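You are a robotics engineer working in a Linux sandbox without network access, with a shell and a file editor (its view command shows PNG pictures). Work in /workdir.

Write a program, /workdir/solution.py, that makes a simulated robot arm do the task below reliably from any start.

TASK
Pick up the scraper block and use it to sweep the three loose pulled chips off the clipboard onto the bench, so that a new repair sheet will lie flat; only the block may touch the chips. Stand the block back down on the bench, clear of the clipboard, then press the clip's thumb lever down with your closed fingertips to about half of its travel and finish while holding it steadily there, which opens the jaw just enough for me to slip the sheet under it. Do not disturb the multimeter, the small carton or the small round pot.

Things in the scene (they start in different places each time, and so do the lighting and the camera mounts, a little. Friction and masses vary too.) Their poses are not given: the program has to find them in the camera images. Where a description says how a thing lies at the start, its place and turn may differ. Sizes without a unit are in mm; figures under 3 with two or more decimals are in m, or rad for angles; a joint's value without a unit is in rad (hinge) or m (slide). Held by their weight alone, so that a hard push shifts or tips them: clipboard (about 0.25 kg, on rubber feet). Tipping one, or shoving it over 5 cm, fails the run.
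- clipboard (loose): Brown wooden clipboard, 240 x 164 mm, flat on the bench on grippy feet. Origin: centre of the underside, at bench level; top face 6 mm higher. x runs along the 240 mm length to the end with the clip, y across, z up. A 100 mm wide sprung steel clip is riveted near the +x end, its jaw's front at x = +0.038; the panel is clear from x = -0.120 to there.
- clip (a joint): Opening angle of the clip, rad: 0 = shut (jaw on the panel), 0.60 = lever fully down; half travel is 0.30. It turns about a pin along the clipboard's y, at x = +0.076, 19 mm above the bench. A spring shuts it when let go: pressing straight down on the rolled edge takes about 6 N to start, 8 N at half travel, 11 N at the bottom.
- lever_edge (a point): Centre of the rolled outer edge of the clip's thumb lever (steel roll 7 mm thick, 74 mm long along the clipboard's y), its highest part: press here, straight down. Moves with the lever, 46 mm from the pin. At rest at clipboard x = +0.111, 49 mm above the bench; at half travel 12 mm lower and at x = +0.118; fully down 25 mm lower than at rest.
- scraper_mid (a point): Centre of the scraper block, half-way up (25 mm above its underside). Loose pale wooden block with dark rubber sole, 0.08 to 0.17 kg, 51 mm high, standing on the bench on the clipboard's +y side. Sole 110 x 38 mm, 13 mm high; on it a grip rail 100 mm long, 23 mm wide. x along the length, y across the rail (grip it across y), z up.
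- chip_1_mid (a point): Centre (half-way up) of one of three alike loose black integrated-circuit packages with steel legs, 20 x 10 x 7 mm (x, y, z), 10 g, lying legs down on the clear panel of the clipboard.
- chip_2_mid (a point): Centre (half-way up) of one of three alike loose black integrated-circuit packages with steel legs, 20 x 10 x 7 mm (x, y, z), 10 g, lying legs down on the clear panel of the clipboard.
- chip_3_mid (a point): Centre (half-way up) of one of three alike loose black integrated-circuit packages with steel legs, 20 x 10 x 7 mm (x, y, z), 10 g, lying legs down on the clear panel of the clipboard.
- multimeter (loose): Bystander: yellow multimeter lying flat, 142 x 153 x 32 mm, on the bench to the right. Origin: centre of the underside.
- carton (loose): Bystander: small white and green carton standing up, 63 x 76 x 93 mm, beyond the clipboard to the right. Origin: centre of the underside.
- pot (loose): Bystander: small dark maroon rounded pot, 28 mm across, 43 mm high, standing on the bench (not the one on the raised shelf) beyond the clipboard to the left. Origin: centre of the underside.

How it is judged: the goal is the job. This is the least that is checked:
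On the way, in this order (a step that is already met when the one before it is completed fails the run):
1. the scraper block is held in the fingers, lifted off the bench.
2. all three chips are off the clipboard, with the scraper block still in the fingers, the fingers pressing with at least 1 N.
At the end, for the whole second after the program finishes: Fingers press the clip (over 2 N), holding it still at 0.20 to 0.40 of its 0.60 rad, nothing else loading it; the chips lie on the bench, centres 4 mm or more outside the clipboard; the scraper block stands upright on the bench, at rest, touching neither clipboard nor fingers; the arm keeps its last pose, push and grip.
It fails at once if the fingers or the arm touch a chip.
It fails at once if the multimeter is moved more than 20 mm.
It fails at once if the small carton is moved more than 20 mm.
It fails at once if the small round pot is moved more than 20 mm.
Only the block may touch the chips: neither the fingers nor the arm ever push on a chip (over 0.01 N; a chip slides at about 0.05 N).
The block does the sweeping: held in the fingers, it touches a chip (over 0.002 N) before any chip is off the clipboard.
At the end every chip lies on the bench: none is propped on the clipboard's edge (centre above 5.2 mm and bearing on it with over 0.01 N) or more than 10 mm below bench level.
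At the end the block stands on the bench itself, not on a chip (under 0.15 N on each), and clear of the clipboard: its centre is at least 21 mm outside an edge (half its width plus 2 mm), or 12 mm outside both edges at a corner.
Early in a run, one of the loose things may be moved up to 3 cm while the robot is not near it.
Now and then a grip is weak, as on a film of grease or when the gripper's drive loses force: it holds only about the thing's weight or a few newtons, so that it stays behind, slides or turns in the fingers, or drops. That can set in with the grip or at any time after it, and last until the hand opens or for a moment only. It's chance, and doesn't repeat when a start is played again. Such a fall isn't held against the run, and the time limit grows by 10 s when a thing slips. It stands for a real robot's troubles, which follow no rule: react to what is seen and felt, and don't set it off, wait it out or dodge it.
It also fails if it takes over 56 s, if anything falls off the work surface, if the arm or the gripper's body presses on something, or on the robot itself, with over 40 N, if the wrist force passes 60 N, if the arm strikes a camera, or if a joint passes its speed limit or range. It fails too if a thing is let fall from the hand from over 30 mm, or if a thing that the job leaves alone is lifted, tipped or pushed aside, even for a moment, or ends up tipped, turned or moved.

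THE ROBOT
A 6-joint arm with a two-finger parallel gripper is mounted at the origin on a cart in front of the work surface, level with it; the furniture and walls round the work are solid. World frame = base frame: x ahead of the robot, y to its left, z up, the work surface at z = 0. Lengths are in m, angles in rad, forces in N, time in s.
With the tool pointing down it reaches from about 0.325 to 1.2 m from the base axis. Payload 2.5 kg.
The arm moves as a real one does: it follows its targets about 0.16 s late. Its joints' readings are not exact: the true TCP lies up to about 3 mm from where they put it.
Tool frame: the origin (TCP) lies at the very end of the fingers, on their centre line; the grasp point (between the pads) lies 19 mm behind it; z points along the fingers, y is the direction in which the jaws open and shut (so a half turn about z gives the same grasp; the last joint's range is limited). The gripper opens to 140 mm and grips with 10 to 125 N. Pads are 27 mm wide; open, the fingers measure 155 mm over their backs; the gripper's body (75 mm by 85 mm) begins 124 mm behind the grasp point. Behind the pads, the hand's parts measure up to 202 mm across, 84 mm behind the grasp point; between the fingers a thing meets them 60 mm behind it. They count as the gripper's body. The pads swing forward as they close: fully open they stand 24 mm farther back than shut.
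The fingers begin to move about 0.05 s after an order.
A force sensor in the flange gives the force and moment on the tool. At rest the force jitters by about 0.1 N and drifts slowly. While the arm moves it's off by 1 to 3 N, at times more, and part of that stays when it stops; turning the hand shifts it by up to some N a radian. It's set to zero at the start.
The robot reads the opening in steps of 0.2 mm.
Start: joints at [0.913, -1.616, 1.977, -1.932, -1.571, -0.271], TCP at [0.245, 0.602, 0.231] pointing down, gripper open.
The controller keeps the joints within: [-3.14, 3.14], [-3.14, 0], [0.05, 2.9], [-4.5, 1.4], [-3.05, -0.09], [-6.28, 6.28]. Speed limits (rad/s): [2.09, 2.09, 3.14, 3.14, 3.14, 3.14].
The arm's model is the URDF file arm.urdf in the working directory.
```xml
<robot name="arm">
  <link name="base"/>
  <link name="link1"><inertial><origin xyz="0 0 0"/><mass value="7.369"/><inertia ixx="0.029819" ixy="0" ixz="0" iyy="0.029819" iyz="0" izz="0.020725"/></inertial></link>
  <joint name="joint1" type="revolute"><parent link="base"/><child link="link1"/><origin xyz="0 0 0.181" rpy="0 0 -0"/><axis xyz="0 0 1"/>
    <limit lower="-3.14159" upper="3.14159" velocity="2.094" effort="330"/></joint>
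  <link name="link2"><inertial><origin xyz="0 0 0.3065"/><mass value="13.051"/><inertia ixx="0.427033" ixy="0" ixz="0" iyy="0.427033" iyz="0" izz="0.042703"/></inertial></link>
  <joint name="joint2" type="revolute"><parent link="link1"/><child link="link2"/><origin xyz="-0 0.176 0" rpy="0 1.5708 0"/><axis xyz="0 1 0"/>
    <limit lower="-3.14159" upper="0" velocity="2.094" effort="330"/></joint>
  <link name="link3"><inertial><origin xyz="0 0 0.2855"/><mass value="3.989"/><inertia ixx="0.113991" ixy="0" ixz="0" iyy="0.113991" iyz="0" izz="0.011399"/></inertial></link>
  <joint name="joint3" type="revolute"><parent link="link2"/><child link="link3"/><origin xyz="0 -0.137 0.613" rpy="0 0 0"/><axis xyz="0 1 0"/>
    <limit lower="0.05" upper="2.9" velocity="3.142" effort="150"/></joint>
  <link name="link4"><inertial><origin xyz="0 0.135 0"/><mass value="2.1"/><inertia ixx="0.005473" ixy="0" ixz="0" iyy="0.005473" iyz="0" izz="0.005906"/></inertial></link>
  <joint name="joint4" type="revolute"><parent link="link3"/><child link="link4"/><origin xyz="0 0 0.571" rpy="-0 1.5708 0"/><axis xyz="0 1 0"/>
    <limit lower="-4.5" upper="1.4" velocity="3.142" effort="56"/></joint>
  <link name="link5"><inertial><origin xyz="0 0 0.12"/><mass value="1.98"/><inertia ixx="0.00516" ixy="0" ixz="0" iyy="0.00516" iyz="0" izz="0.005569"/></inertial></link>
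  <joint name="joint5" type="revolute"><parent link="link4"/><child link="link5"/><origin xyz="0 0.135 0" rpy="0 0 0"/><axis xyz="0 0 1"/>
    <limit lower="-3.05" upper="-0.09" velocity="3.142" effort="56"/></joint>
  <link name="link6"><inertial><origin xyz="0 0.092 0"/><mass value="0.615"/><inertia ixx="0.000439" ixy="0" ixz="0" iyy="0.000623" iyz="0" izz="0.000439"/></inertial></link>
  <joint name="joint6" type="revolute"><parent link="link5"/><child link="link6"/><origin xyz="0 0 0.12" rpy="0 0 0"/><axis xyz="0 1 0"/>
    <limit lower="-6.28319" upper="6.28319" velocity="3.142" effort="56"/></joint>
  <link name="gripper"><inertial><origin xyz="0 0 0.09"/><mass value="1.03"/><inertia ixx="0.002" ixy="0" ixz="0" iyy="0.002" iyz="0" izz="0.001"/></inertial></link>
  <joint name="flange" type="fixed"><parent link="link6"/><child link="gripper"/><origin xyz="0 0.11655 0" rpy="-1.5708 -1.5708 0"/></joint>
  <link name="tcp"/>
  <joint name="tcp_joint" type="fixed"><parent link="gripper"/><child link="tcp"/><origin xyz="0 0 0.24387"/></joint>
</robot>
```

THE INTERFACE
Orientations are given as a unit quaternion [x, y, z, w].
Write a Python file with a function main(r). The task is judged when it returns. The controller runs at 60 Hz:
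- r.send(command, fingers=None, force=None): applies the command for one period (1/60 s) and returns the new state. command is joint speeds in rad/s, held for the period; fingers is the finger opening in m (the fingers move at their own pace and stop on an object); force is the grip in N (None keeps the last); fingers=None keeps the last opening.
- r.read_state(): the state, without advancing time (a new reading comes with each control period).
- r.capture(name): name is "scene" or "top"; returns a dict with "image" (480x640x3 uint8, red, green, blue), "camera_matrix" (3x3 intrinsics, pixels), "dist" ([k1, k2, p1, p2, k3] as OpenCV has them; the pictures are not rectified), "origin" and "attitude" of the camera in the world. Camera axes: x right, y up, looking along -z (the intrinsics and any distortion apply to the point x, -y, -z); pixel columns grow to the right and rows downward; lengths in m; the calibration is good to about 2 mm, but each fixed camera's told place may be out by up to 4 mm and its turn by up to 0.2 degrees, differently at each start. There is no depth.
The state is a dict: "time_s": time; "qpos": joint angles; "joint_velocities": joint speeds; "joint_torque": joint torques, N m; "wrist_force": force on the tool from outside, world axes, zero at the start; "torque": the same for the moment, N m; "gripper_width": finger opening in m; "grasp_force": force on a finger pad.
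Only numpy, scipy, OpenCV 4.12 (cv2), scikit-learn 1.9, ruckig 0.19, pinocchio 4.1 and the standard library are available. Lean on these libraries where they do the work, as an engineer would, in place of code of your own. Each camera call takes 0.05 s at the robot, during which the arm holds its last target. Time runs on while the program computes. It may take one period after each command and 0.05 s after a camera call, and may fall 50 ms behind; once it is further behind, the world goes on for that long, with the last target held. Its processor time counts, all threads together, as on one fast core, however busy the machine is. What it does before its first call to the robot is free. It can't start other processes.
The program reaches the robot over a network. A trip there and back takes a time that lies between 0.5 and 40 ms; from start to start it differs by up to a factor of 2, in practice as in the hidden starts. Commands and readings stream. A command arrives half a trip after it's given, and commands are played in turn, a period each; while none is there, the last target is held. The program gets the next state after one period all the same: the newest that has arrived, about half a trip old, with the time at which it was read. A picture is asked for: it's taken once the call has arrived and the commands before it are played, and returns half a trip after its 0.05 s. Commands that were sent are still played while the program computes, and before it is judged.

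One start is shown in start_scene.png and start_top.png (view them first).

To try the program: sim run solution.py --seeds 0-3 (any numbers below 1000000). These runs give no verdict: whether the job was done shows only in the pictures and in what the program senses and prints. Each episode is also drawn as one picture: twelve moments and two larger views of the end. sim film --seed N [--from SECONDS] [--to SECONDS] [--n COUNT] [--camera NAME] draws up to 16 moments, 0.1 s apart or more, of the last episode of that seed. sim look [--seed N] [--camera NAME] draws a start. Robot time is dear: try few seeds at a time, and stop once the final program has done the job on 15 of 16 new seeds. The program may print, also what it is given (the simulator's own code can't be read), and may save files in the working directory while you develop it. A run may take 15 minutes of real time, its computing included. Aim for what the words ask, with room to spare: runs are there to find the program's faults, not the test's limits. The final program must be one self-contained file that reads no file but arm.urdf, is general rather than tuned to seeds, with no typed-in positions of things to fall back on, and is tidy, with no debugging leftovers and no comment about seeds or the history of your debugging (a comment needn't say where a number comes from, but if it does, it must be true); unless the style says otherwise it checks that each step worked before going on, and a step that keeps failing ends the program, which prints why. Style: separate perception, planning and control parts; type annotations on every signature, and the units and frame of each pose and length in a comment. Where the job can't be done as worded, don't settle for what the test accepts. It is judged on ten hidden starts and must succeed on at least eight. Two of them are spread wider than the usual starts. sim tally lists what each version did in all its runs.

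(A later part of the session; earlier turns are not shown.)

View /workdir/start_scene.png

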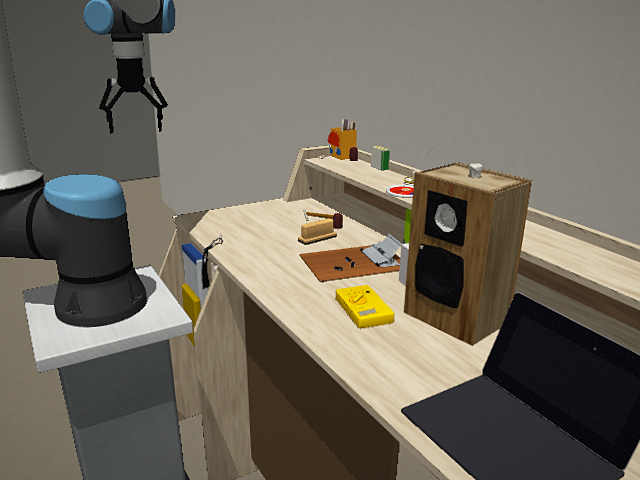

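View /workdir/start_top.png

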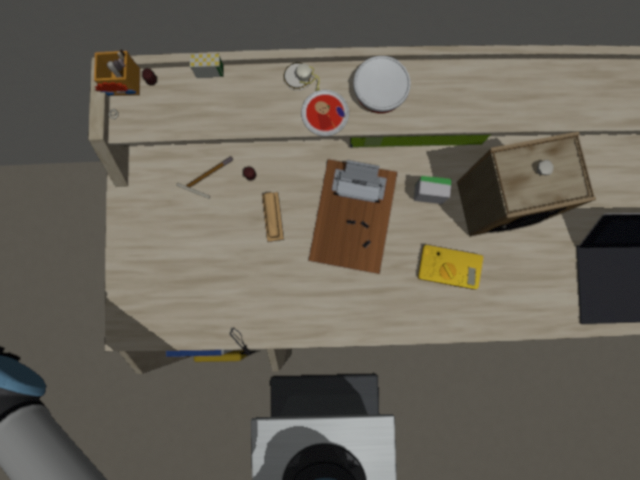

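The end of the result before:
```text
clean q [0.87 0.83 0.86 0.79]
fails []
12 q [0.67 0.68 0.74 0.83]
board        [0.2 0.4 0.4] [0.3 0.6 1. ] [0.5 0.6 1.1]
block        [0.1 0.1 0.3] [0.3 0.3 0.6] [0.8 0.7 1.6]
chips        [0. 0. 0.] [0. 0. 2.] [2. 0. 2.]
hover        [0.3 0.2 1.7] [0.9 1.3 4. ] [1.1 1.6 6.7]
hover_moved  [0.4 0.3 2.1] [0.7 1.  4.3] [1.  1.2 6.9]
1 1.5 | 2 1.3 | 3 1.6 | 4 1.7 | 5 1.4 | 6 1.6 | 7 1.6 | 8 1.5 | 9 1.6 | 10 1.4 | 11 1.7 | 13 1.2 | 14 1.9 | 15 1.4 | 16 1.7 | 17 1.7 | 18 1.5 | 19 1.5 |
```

```bash
cd /workdir; md5sum solution.py; sim run solution.py --seeds 100-107 2>&1 | tee final1.txt
```

```text
08035e9ecad645a0206414127c3eba06  solution.py
seed 100: ran (26.31 s, 0.43 s of it while the program computed)
  peaks (forces smoothed over 0.04 s; joint_speed as a share of its limit): {'wrist_N': 12.67, 'joint_speed': 0.48}
  printed:
      4.1 s  cameras corrected by (2.3, 3.9) mm
      4.9 s  block lifted
     10.1 s  stroke done
     15.5 s  block put down
     17.3 s  no chips on the clipboard, block 44 mm from it
     25.0 s  holding the lever 11.6 mm down with 9.0 N, 0.5 N sideways
seed 101: ran (25.94 s, 0.43 s of it while the program computed)
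  peaks (forces smoothed over 0.04 s; joint_speed as a share of its limit): {'wrist_N': 15.37, 'joint_speed': 0.49}
  printed:
      4.0 s  cameras corrected by (0.4, -2.7) mm
      4.8 s  block lifted
     10.0 s  stroke done
     15.2 s  block put down
     16.9 s  no chips on the clipboard, block 75 mm from it
     24.6 s  holding the lever 11.6 mm down with 9.0 N, 0.7 N sideways
seed 102: ran (26.22 s, 0.38 s of it while the program computed)
  peaks (forces smoothed over 0.04 s; joint_speed as a share of its limit): {'wrist_N': 10.49, 'joint_speed': 0.42}
  printed:
      4.0 s  cameras corrected by (-6.5, -3.8) mm
      4.8 s  block lifted
     10.0 s  stroke done
     15.5 s  block put down
     17.2 s  no chips on the clipboard, block 60 mm from it
     24.9 s  holding the lever 11.6 mm down with 8.9 N, 0.7 N sideways
seed 103: ran (26.31 s, 0.43 s of it while the program computed)
  peaks (forces smoothed over 0.04 s; joint_speed as a share of its limit): {'wrist_N': 14.12, 'joint_speed': 0.47}
  printed:
      4.1 s  cameras corrected by (1.4, -9.6) mm
      4.9 s  block lifted
     10.0 s  stroke done
     15.6 s  block put down
     17.4 s  no chips on the clipboard, block 48 mm from it
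     25.0 s  holding the lever 11.6 mm down with 9.1 N, 0.7 N sideways
seed 104: ran (25.44 s, 0.43 s of it while the program computed)
  peaks (forces smoothed over 0.04 s; joint_speed as a share of its limit): {'wrist_N': 15.32, 'joint_speed': 0.46}
  printed:
      3.9 s  cameras corrected by (5.6, 0.3) mm
      4.7 s  block lifted
      9.9 s  stroke done
     15.1 s  block put down
     16.6 s  no chips on the clipboard, block 66 mm from it
     24.1 s  holding the lever 11.6 mm down with 9.2 N, 0.5 N sideways
seed 105: ran (25.48 s, 0.44 s of it while the program computed)
  peaks (forces smoothed over 0.04 s; joint_speed as a share of its limit): {'wrist_N': 12.29, 'joint_speed': 0.42}
  printed:
      4.0 s  cameras corrected by (-3.3, -8.6) mm
      4.8 s  block lifted
      9.9 s  stroke done
     15.0 s  block put down
     16.6 s  no chips on the clipboard, block 55 mm from it
     24.2 s  holding the lever 11.6 mm down with 9.0 N, 0.3 N sideways
seed 106: ran (25.31 s, 0.38 s of it while the program computed)
  peaks (forces smoothed over 0.04 s; joint_speed as a share of its limit): {'wrist_N': 15.93, 'joint_speed': 0.45}
  printed:
      3.8 s  cameras corrected by (2.3, 2.0) mm
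      4.6 s  block lifted
      9.6 s  stroke done
     15.0 s  block put down
     16.6 s  no chips on the clipboard, block 30 mm from it
     24.0 s  holding the lever 11.6 mm down with 9.3 N, 0.6 N sideways
seed 107: ran (25.46 s, 0.38 s of it while the program computed)
  peaks (forces smoothed over 0.04 s; joint_speed as a share of its limit): {'wrist_N': 18.22, 'joint_speed': 0.5}
  printed:
      4.0 s  cameras corrected by (0.3, 2.6) mm
      4.8 s  block lifted
      9.8 s  stroke done
     14.8 s  block put down
     16.6 s  no chips on the clipboard, block 23 mm from it
     24.2 s  holding the lever 11.6 mm down with 8.8 N, 0.9 N sideways
seed 100 drawn, picture: /workdir/pics/film_41_100.png
seed 101 drawn, picture: /workdir/pics/film_41_101.png
seed 102 drawn, picture: /workdir/pics/film_41_102.png
seed 103 drawn, picture: /workdir/pics/film_41_103.png
seed 104 drawn, picture: /workdir/pics/film_41_104.png
seed 105 drawn, picture: /workdir/pics/film_41_105.png
seed 106 drawn, picture: /workdir/pics/film_41_106.png
seed 107 drawn, picture: /workdir/pics/film_41_107.png
8 run
```

```bash
cd /workdir; sim run solution.py --seeds 108-115 2>&1 | tee final2.txt | grep -v "drawn\|corrected"; cat > ends.py <<'E'
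import cv2,glob,sys,numpy as np
for name,seeds in (('o',sys.argv[1:9]),('b',sys.argv[9:])):
    L=[]
    for s in seeds:
        im=cv2.imread(sorted(glob.glob(f'pics/film_*_{s}.png'))[-1])[675:]
        a=cv2.resize(im[110:330,140:500],(442,270),interpolation=cv2.INTER_CUBIC); b=cv2.resize(im[190:310,820:1020],(450,270),interpolation=cv2.INTER_CUBIC)
        cv2.putText(a,s,(4,20),0,.7,(0,0,255),2); L.append(np.hstack([a,b]))
    if L: cv2.imwrite(f'pics/{name}.png',np.vstack([np.hstack(L[i:i+2]) for i in range(0,len(L),2)]))
E
python ends.py $(seq 100 115)
```

View /workdir/pics/o.png

View /workdir/pics/b.png

```text
seed 108: ran (37.98 s, 0.42 s of it while the program computed)
  peaks (forces smoothed over 0.04 s; joint_speed as a share of its limit): {'wrist_N': 32.63, 'joint_speed': 0.43}
  printed:
      4.7 s  block lifted
      6.4 s  gripping anew: the block touches down too early
     13.1 s  stroke done
     13.7 s  gripping anew: the grip has fallen to 15 N
     17.1 s  gripping anew: the grip has fallen to 2 N
     27.4 s  block put down
     29.1 s  no chips on the clipboard, block 27 mm from it
     36.7 s  holding the lever 11.6 mm down with 8.9 N, 0.4 N sideways
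seed 109: ran (25.97 s, 0.44 s of it while the program computed)
  peaks (forces smoothed over 0.04 s; joint_speed as a share of its limit): {'wrist_N': 12.6, 'joint_speed': 0.42}
  printed:
      4.8 s  block lifted
      9.9 s  stroke done
     15.2 s  block put down
     17.0 s  no chips on the clipboard, block 43 mm from it
     24.7 s  holding the lever 11.6 mm down with 9.0 N, 0.5 N sideways
seed 110: ran (25.27 s, 0.38 s of it while the program computed)
  peaks (forces smoothed over 0.04 s; joint_speed as a share of its limit): {'wrist_N': 14.09, 'joint_speed': 0.4}
  printed:
      4.5 s  block lifted
      9.9 s  stroke done
     15.1 s  block put down
     16.6 s  no chips on the clipboard, block 68 mm from it
     24.0 s  holding the lever 11.6 mm down with 9.4 N, 0.6 N sideways
seed 111: ran (25.83 s, 0.42 s of it while the program computed)
  peaks (forces smoothed over 0.04 s; joint_speed as a share of its limit): {'wrist_N': 11.47, 'joint_speed': 0.43}
  printed:
      4.8 s  block lifted
      9.8 s  stroke done
     15.2 s  block put down
     16.9 s  no chips on the clipboard, block 25 mm from it
     24.5 s  holding the lever 11.7 mm down with 8.7 N, 0.8 N sideways
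seed 112: ran (25.28 s, 0.46 s of it while the program computed)
  peaks (forces smoothed over 0.04 s; joint_speed as a share of its limit): {'wrist_N': 11.08, 'joint_speed': 0.42}
  printed:
      4.8 s  block lifted
      9.7 s  stroke done
     14.6 s  block put down
     16.3 s  no chips on the clipboard, block 56 mm from it
     24.0 s  holding the lever 11.6 mm down with 8.8 N, 0.7 N sideways
seed 113: ran (26.02 s, 0.42 s of it while the program computed)
  peaks (forces smoothed over 0.04 s; joint_speed as a share of its limit): {'wrist_N': 16.82, 'joint_speed': 0.49}
  printed:
      4.8 s  block lifted
     10.0 s  stroke done
     15.2 s  block put down
     17.0 s  no chips on the clipboard, block 72 mm from it
     24.7 s  holding the lever 11.6 mm down with 8.5 N, 0.6 N sideways
seed 114: ran (26.11 s, 0.43 s of it while the program computed)
  peaks (forces smoothed over 0.04 s; joint_speed as a share of its limit): {'wrist_N': 12.53, 'joint_speed': 0.45}
  printed:
      4.8 s  block lifted
      9.9 s  stroke done
     15.4 s  block put down
     17.1 s  no chips on the clipboard, block 64 mm from it
     24.8 s  holding the lever 11.6 mm down with 9.1 N, 0.7 N sideways
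seed 115: ran (25.04 s, 0.42 s of it while the program computed)
  peaks (forces smoothed over 0.04 s; joint_speed as a share of its limit): {'wrist_N': 14.36, 'joint_speed': 0.42}
  printed:
      4.6 s  block lifted
      9.6 s  stroke done
     14.7 s  block put down
     16.2 s  no chips on the clipboard, block 42 mm from it
     23.7 s  holding the lever 11.6 mm down with 9.0 N, 0.8 N sideways
8 run
```

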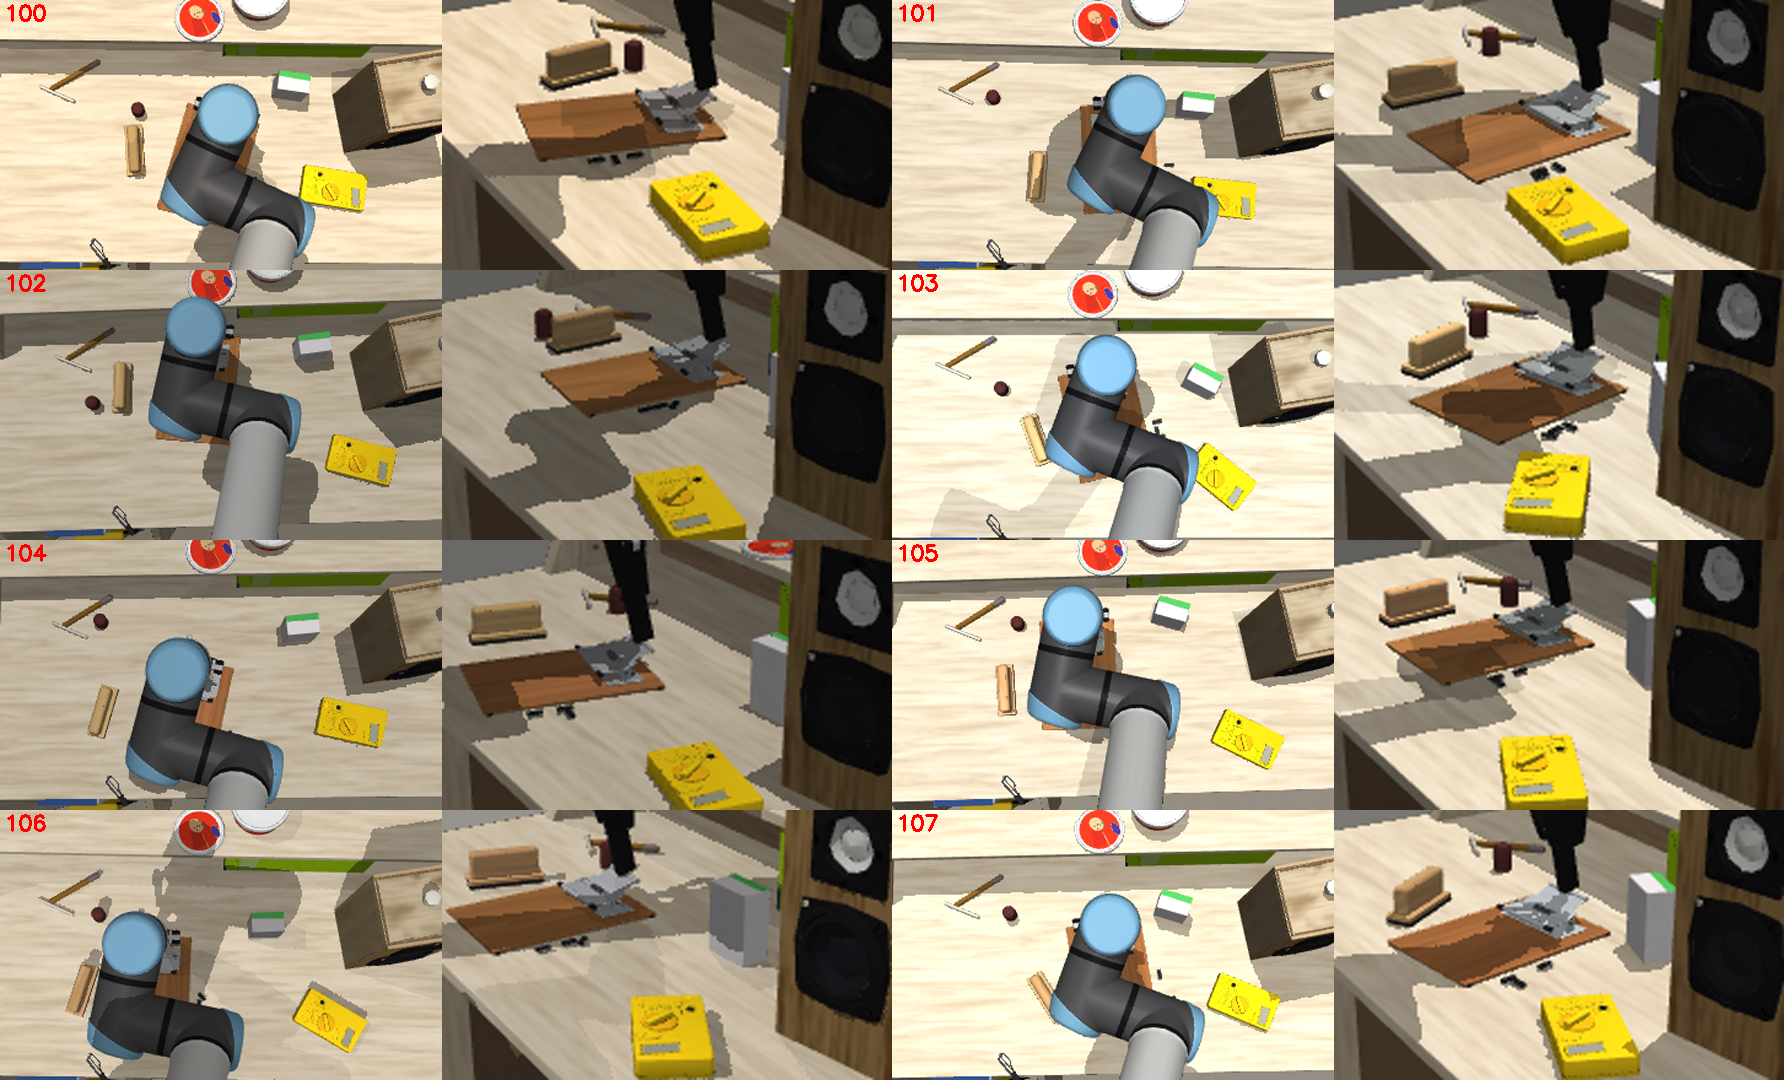

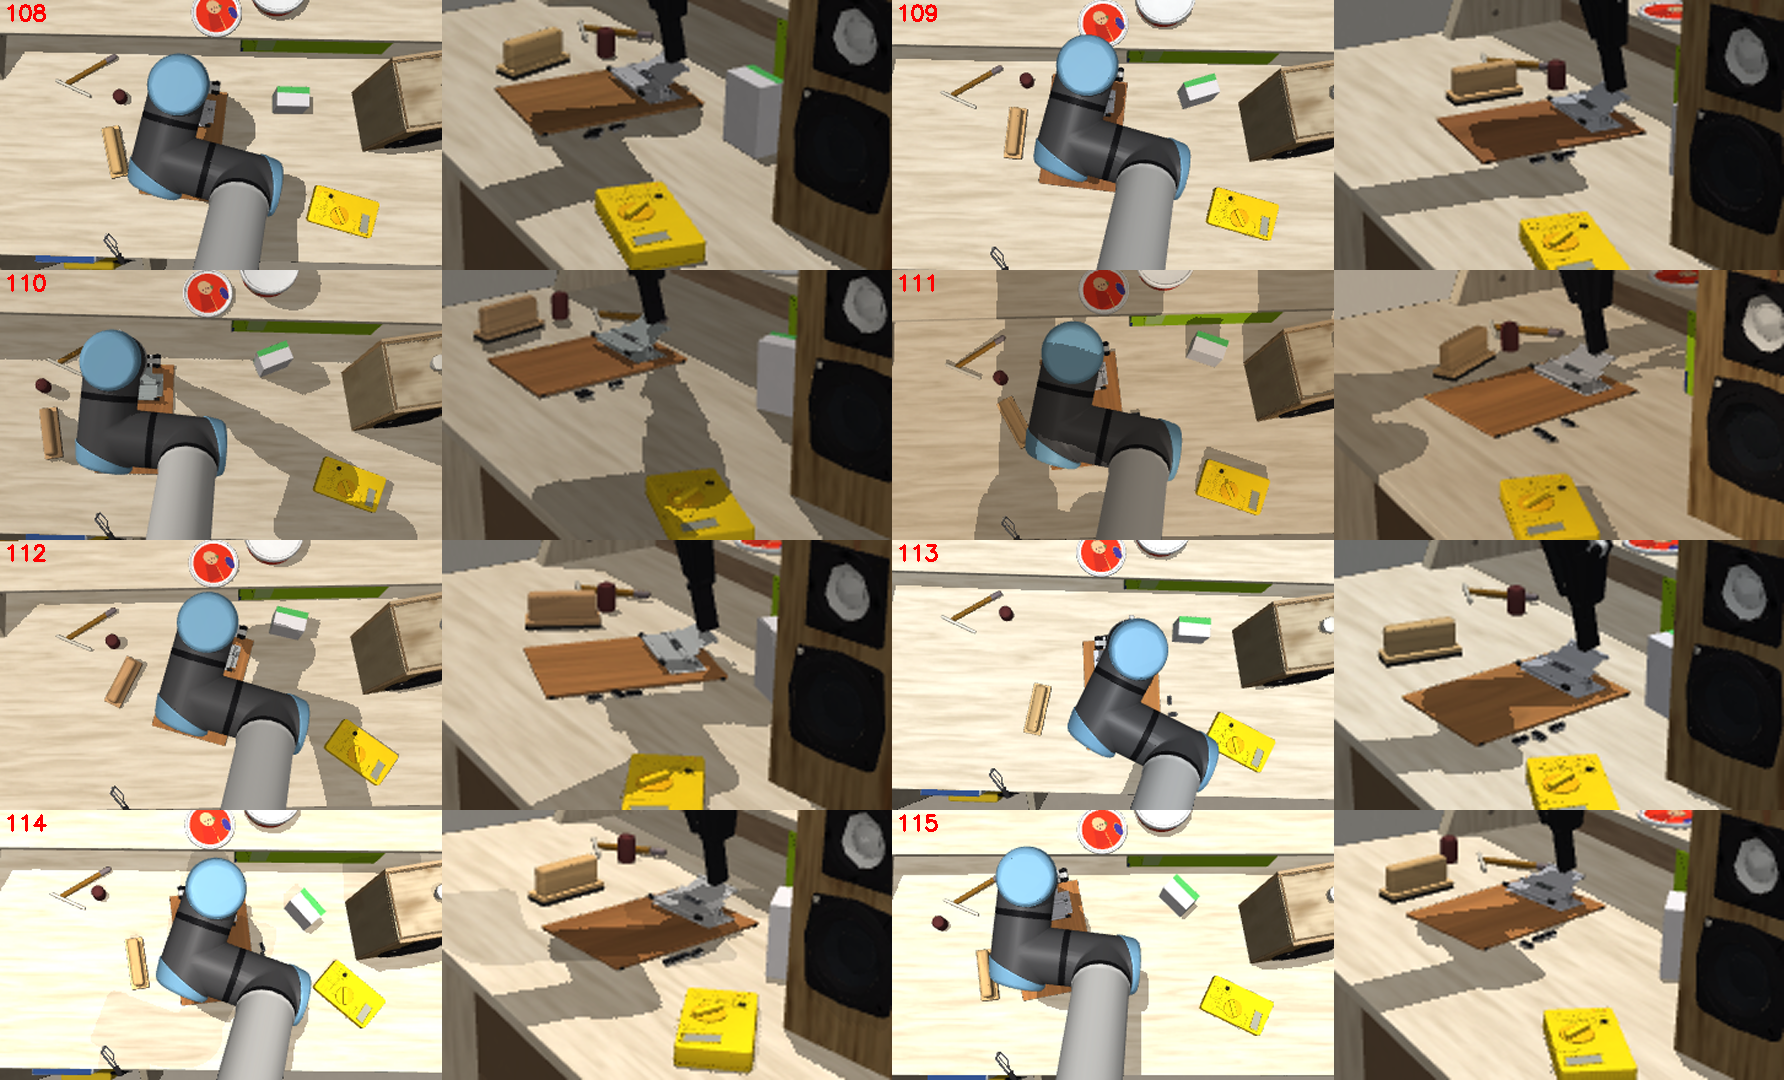

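```bash
cd /workdir; sim tally | tail -4; sim film --seed 108 --from 5.5 --to 28 --n 16 --camera scene; sim film --seed 112 --from 16.3 --to 16.4 --n 1 --camera top; md5sum solution.py; ls -t pics | head -2
```

```text
version 7, exp.py: 2 runs, on seeds 5,7; peak wrist force 16 N, highest fall 3 mm, largest shift of a thing to be left alone 0 mm
version 8, exp.py: 2 runs, on seeds 12-13; peak wrist force 16 N, highest fall 5 mm, largest shift of a thing to be left alone 0 mm
version 9, exp.py: 6 runs, on seeds 12,14-18; peak wrist force 19 N, highest fall 1 mm, largest shift of a thing to be left alone 0 mm
version 10, solution.py as it stands: 16 runs, on seeds 100-115; peak wrist force 33 N, highest fall 1 mm, largest shift of a thing to be left alone 0 mm
picture: /workdir/pics/part_0_108.png
picture: /workdir/pics/part_1_112.png
08035e9ecad645a0206414127c3eba06  solution.py
part_1_112.png
part_0_108.png
```

View /workdir/pics/part_0_108.png

View /workdir/pics/part_1_112.png

```bash
cd /workdir; python - <<'E'
import ast
t=ast.parse(open('solution.py').read())
for n in ast.walk(t):
    if isinstance(n,ast.FunctionDef) and (n.returns is None or any(a.annotation is None and a.arg!='self' for a in n.args.args)): print('unannotated',n.name)
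names=[n.id for n in ast.walk(t) if isinstance(n,ast.Name) and isinstance(n.ctx,ast.Load)]
print('unused',{n.id for s in t.body if isinstance(s,ast.Assign) for n in ast.walk(s) if isinstance(n,ast.Name) and n.id.isupper() and n.id not in names})
E
grep -n -i "seed\|debug\|open(" solution.py; wc -l solution.py; sim tally | head -8
```

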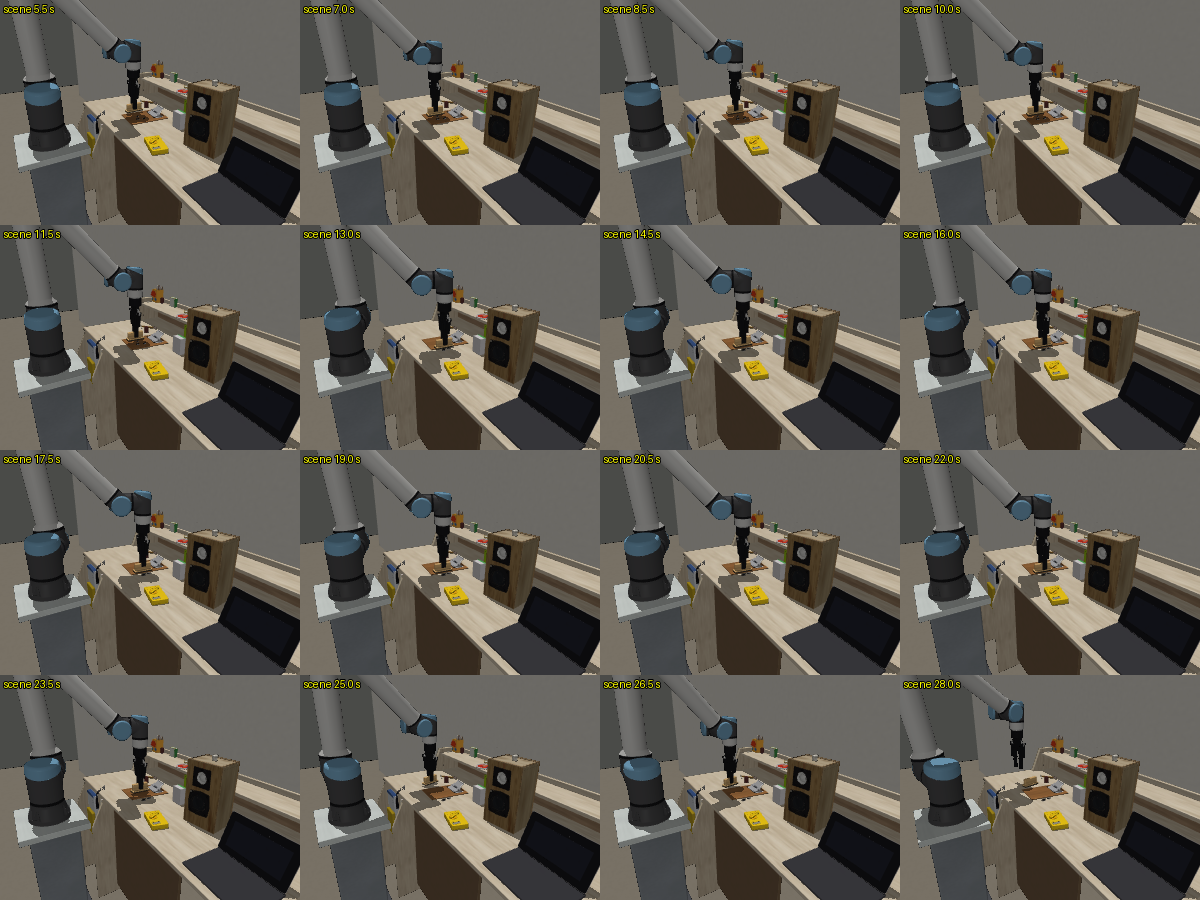

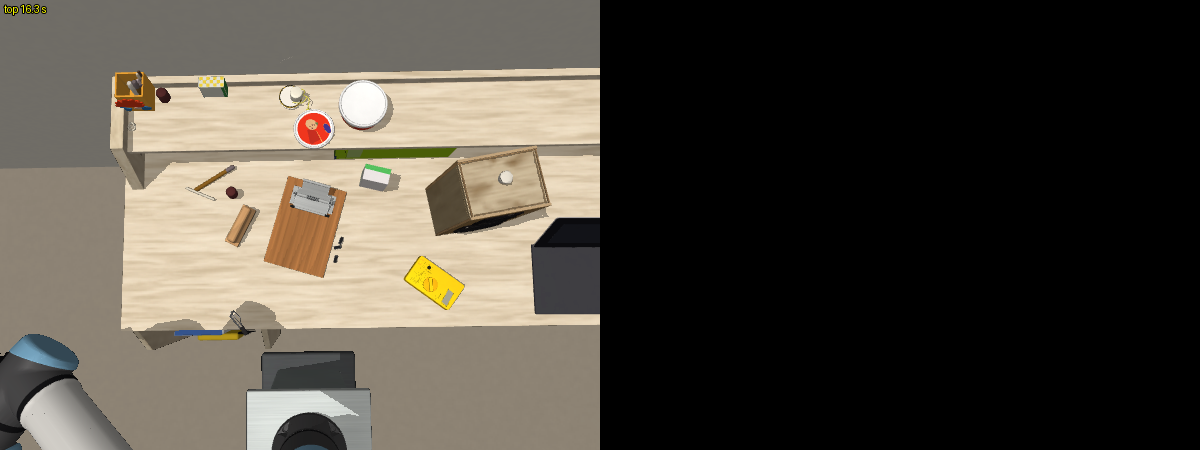

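```text
unused set()
1044 solution.py
version 1, grab.py: 2 runs, on seeds 0-1; peak wrist force 0 N, highest fall 0 mm, largest shift of a thing to be left alone 0 mm
version 2, grab.py: 10 runs, on seeds 2-11; peak wrist force 0 N, highest fall 0 mm, largest shift of a thing to be left alone 0 mm
version 3, exp.py: 1 runs, on seeds 0; peak wrist force 16 N, highest fall 0 mm, largest shift of a thing to be left alone 0 mm
version 4, exp.py: 3 runs, on seeds 1-3; peak wrist force 20 N, highest fall 0 mm, largest shift of a thing to be left alone 0 mm
version 5, exp.py: 3 runs, on seeds 1,6,10; peak wrist force 15 N, highest fall 0 mm, largest shift of a thing to be left alone 0 mm
version 6, exp.py: 4 runs, on seeds 4,8-9,11; peak wrist force 18 N, highest fall 1 mm, largest shift of a thing to be left alone 0 mm
version 7, exp.py: 2 runs, on seeds 5,7; peak wrist force 16 N, highest fall 3 mm, largest shift of a thing to be left alone 0 mm
version 8, exp.py: 2 runs, on seeds 12-13; peak wrist force 16 N, highest fall 5 mm, largest shift of a thing to be left alone 0 mm
```

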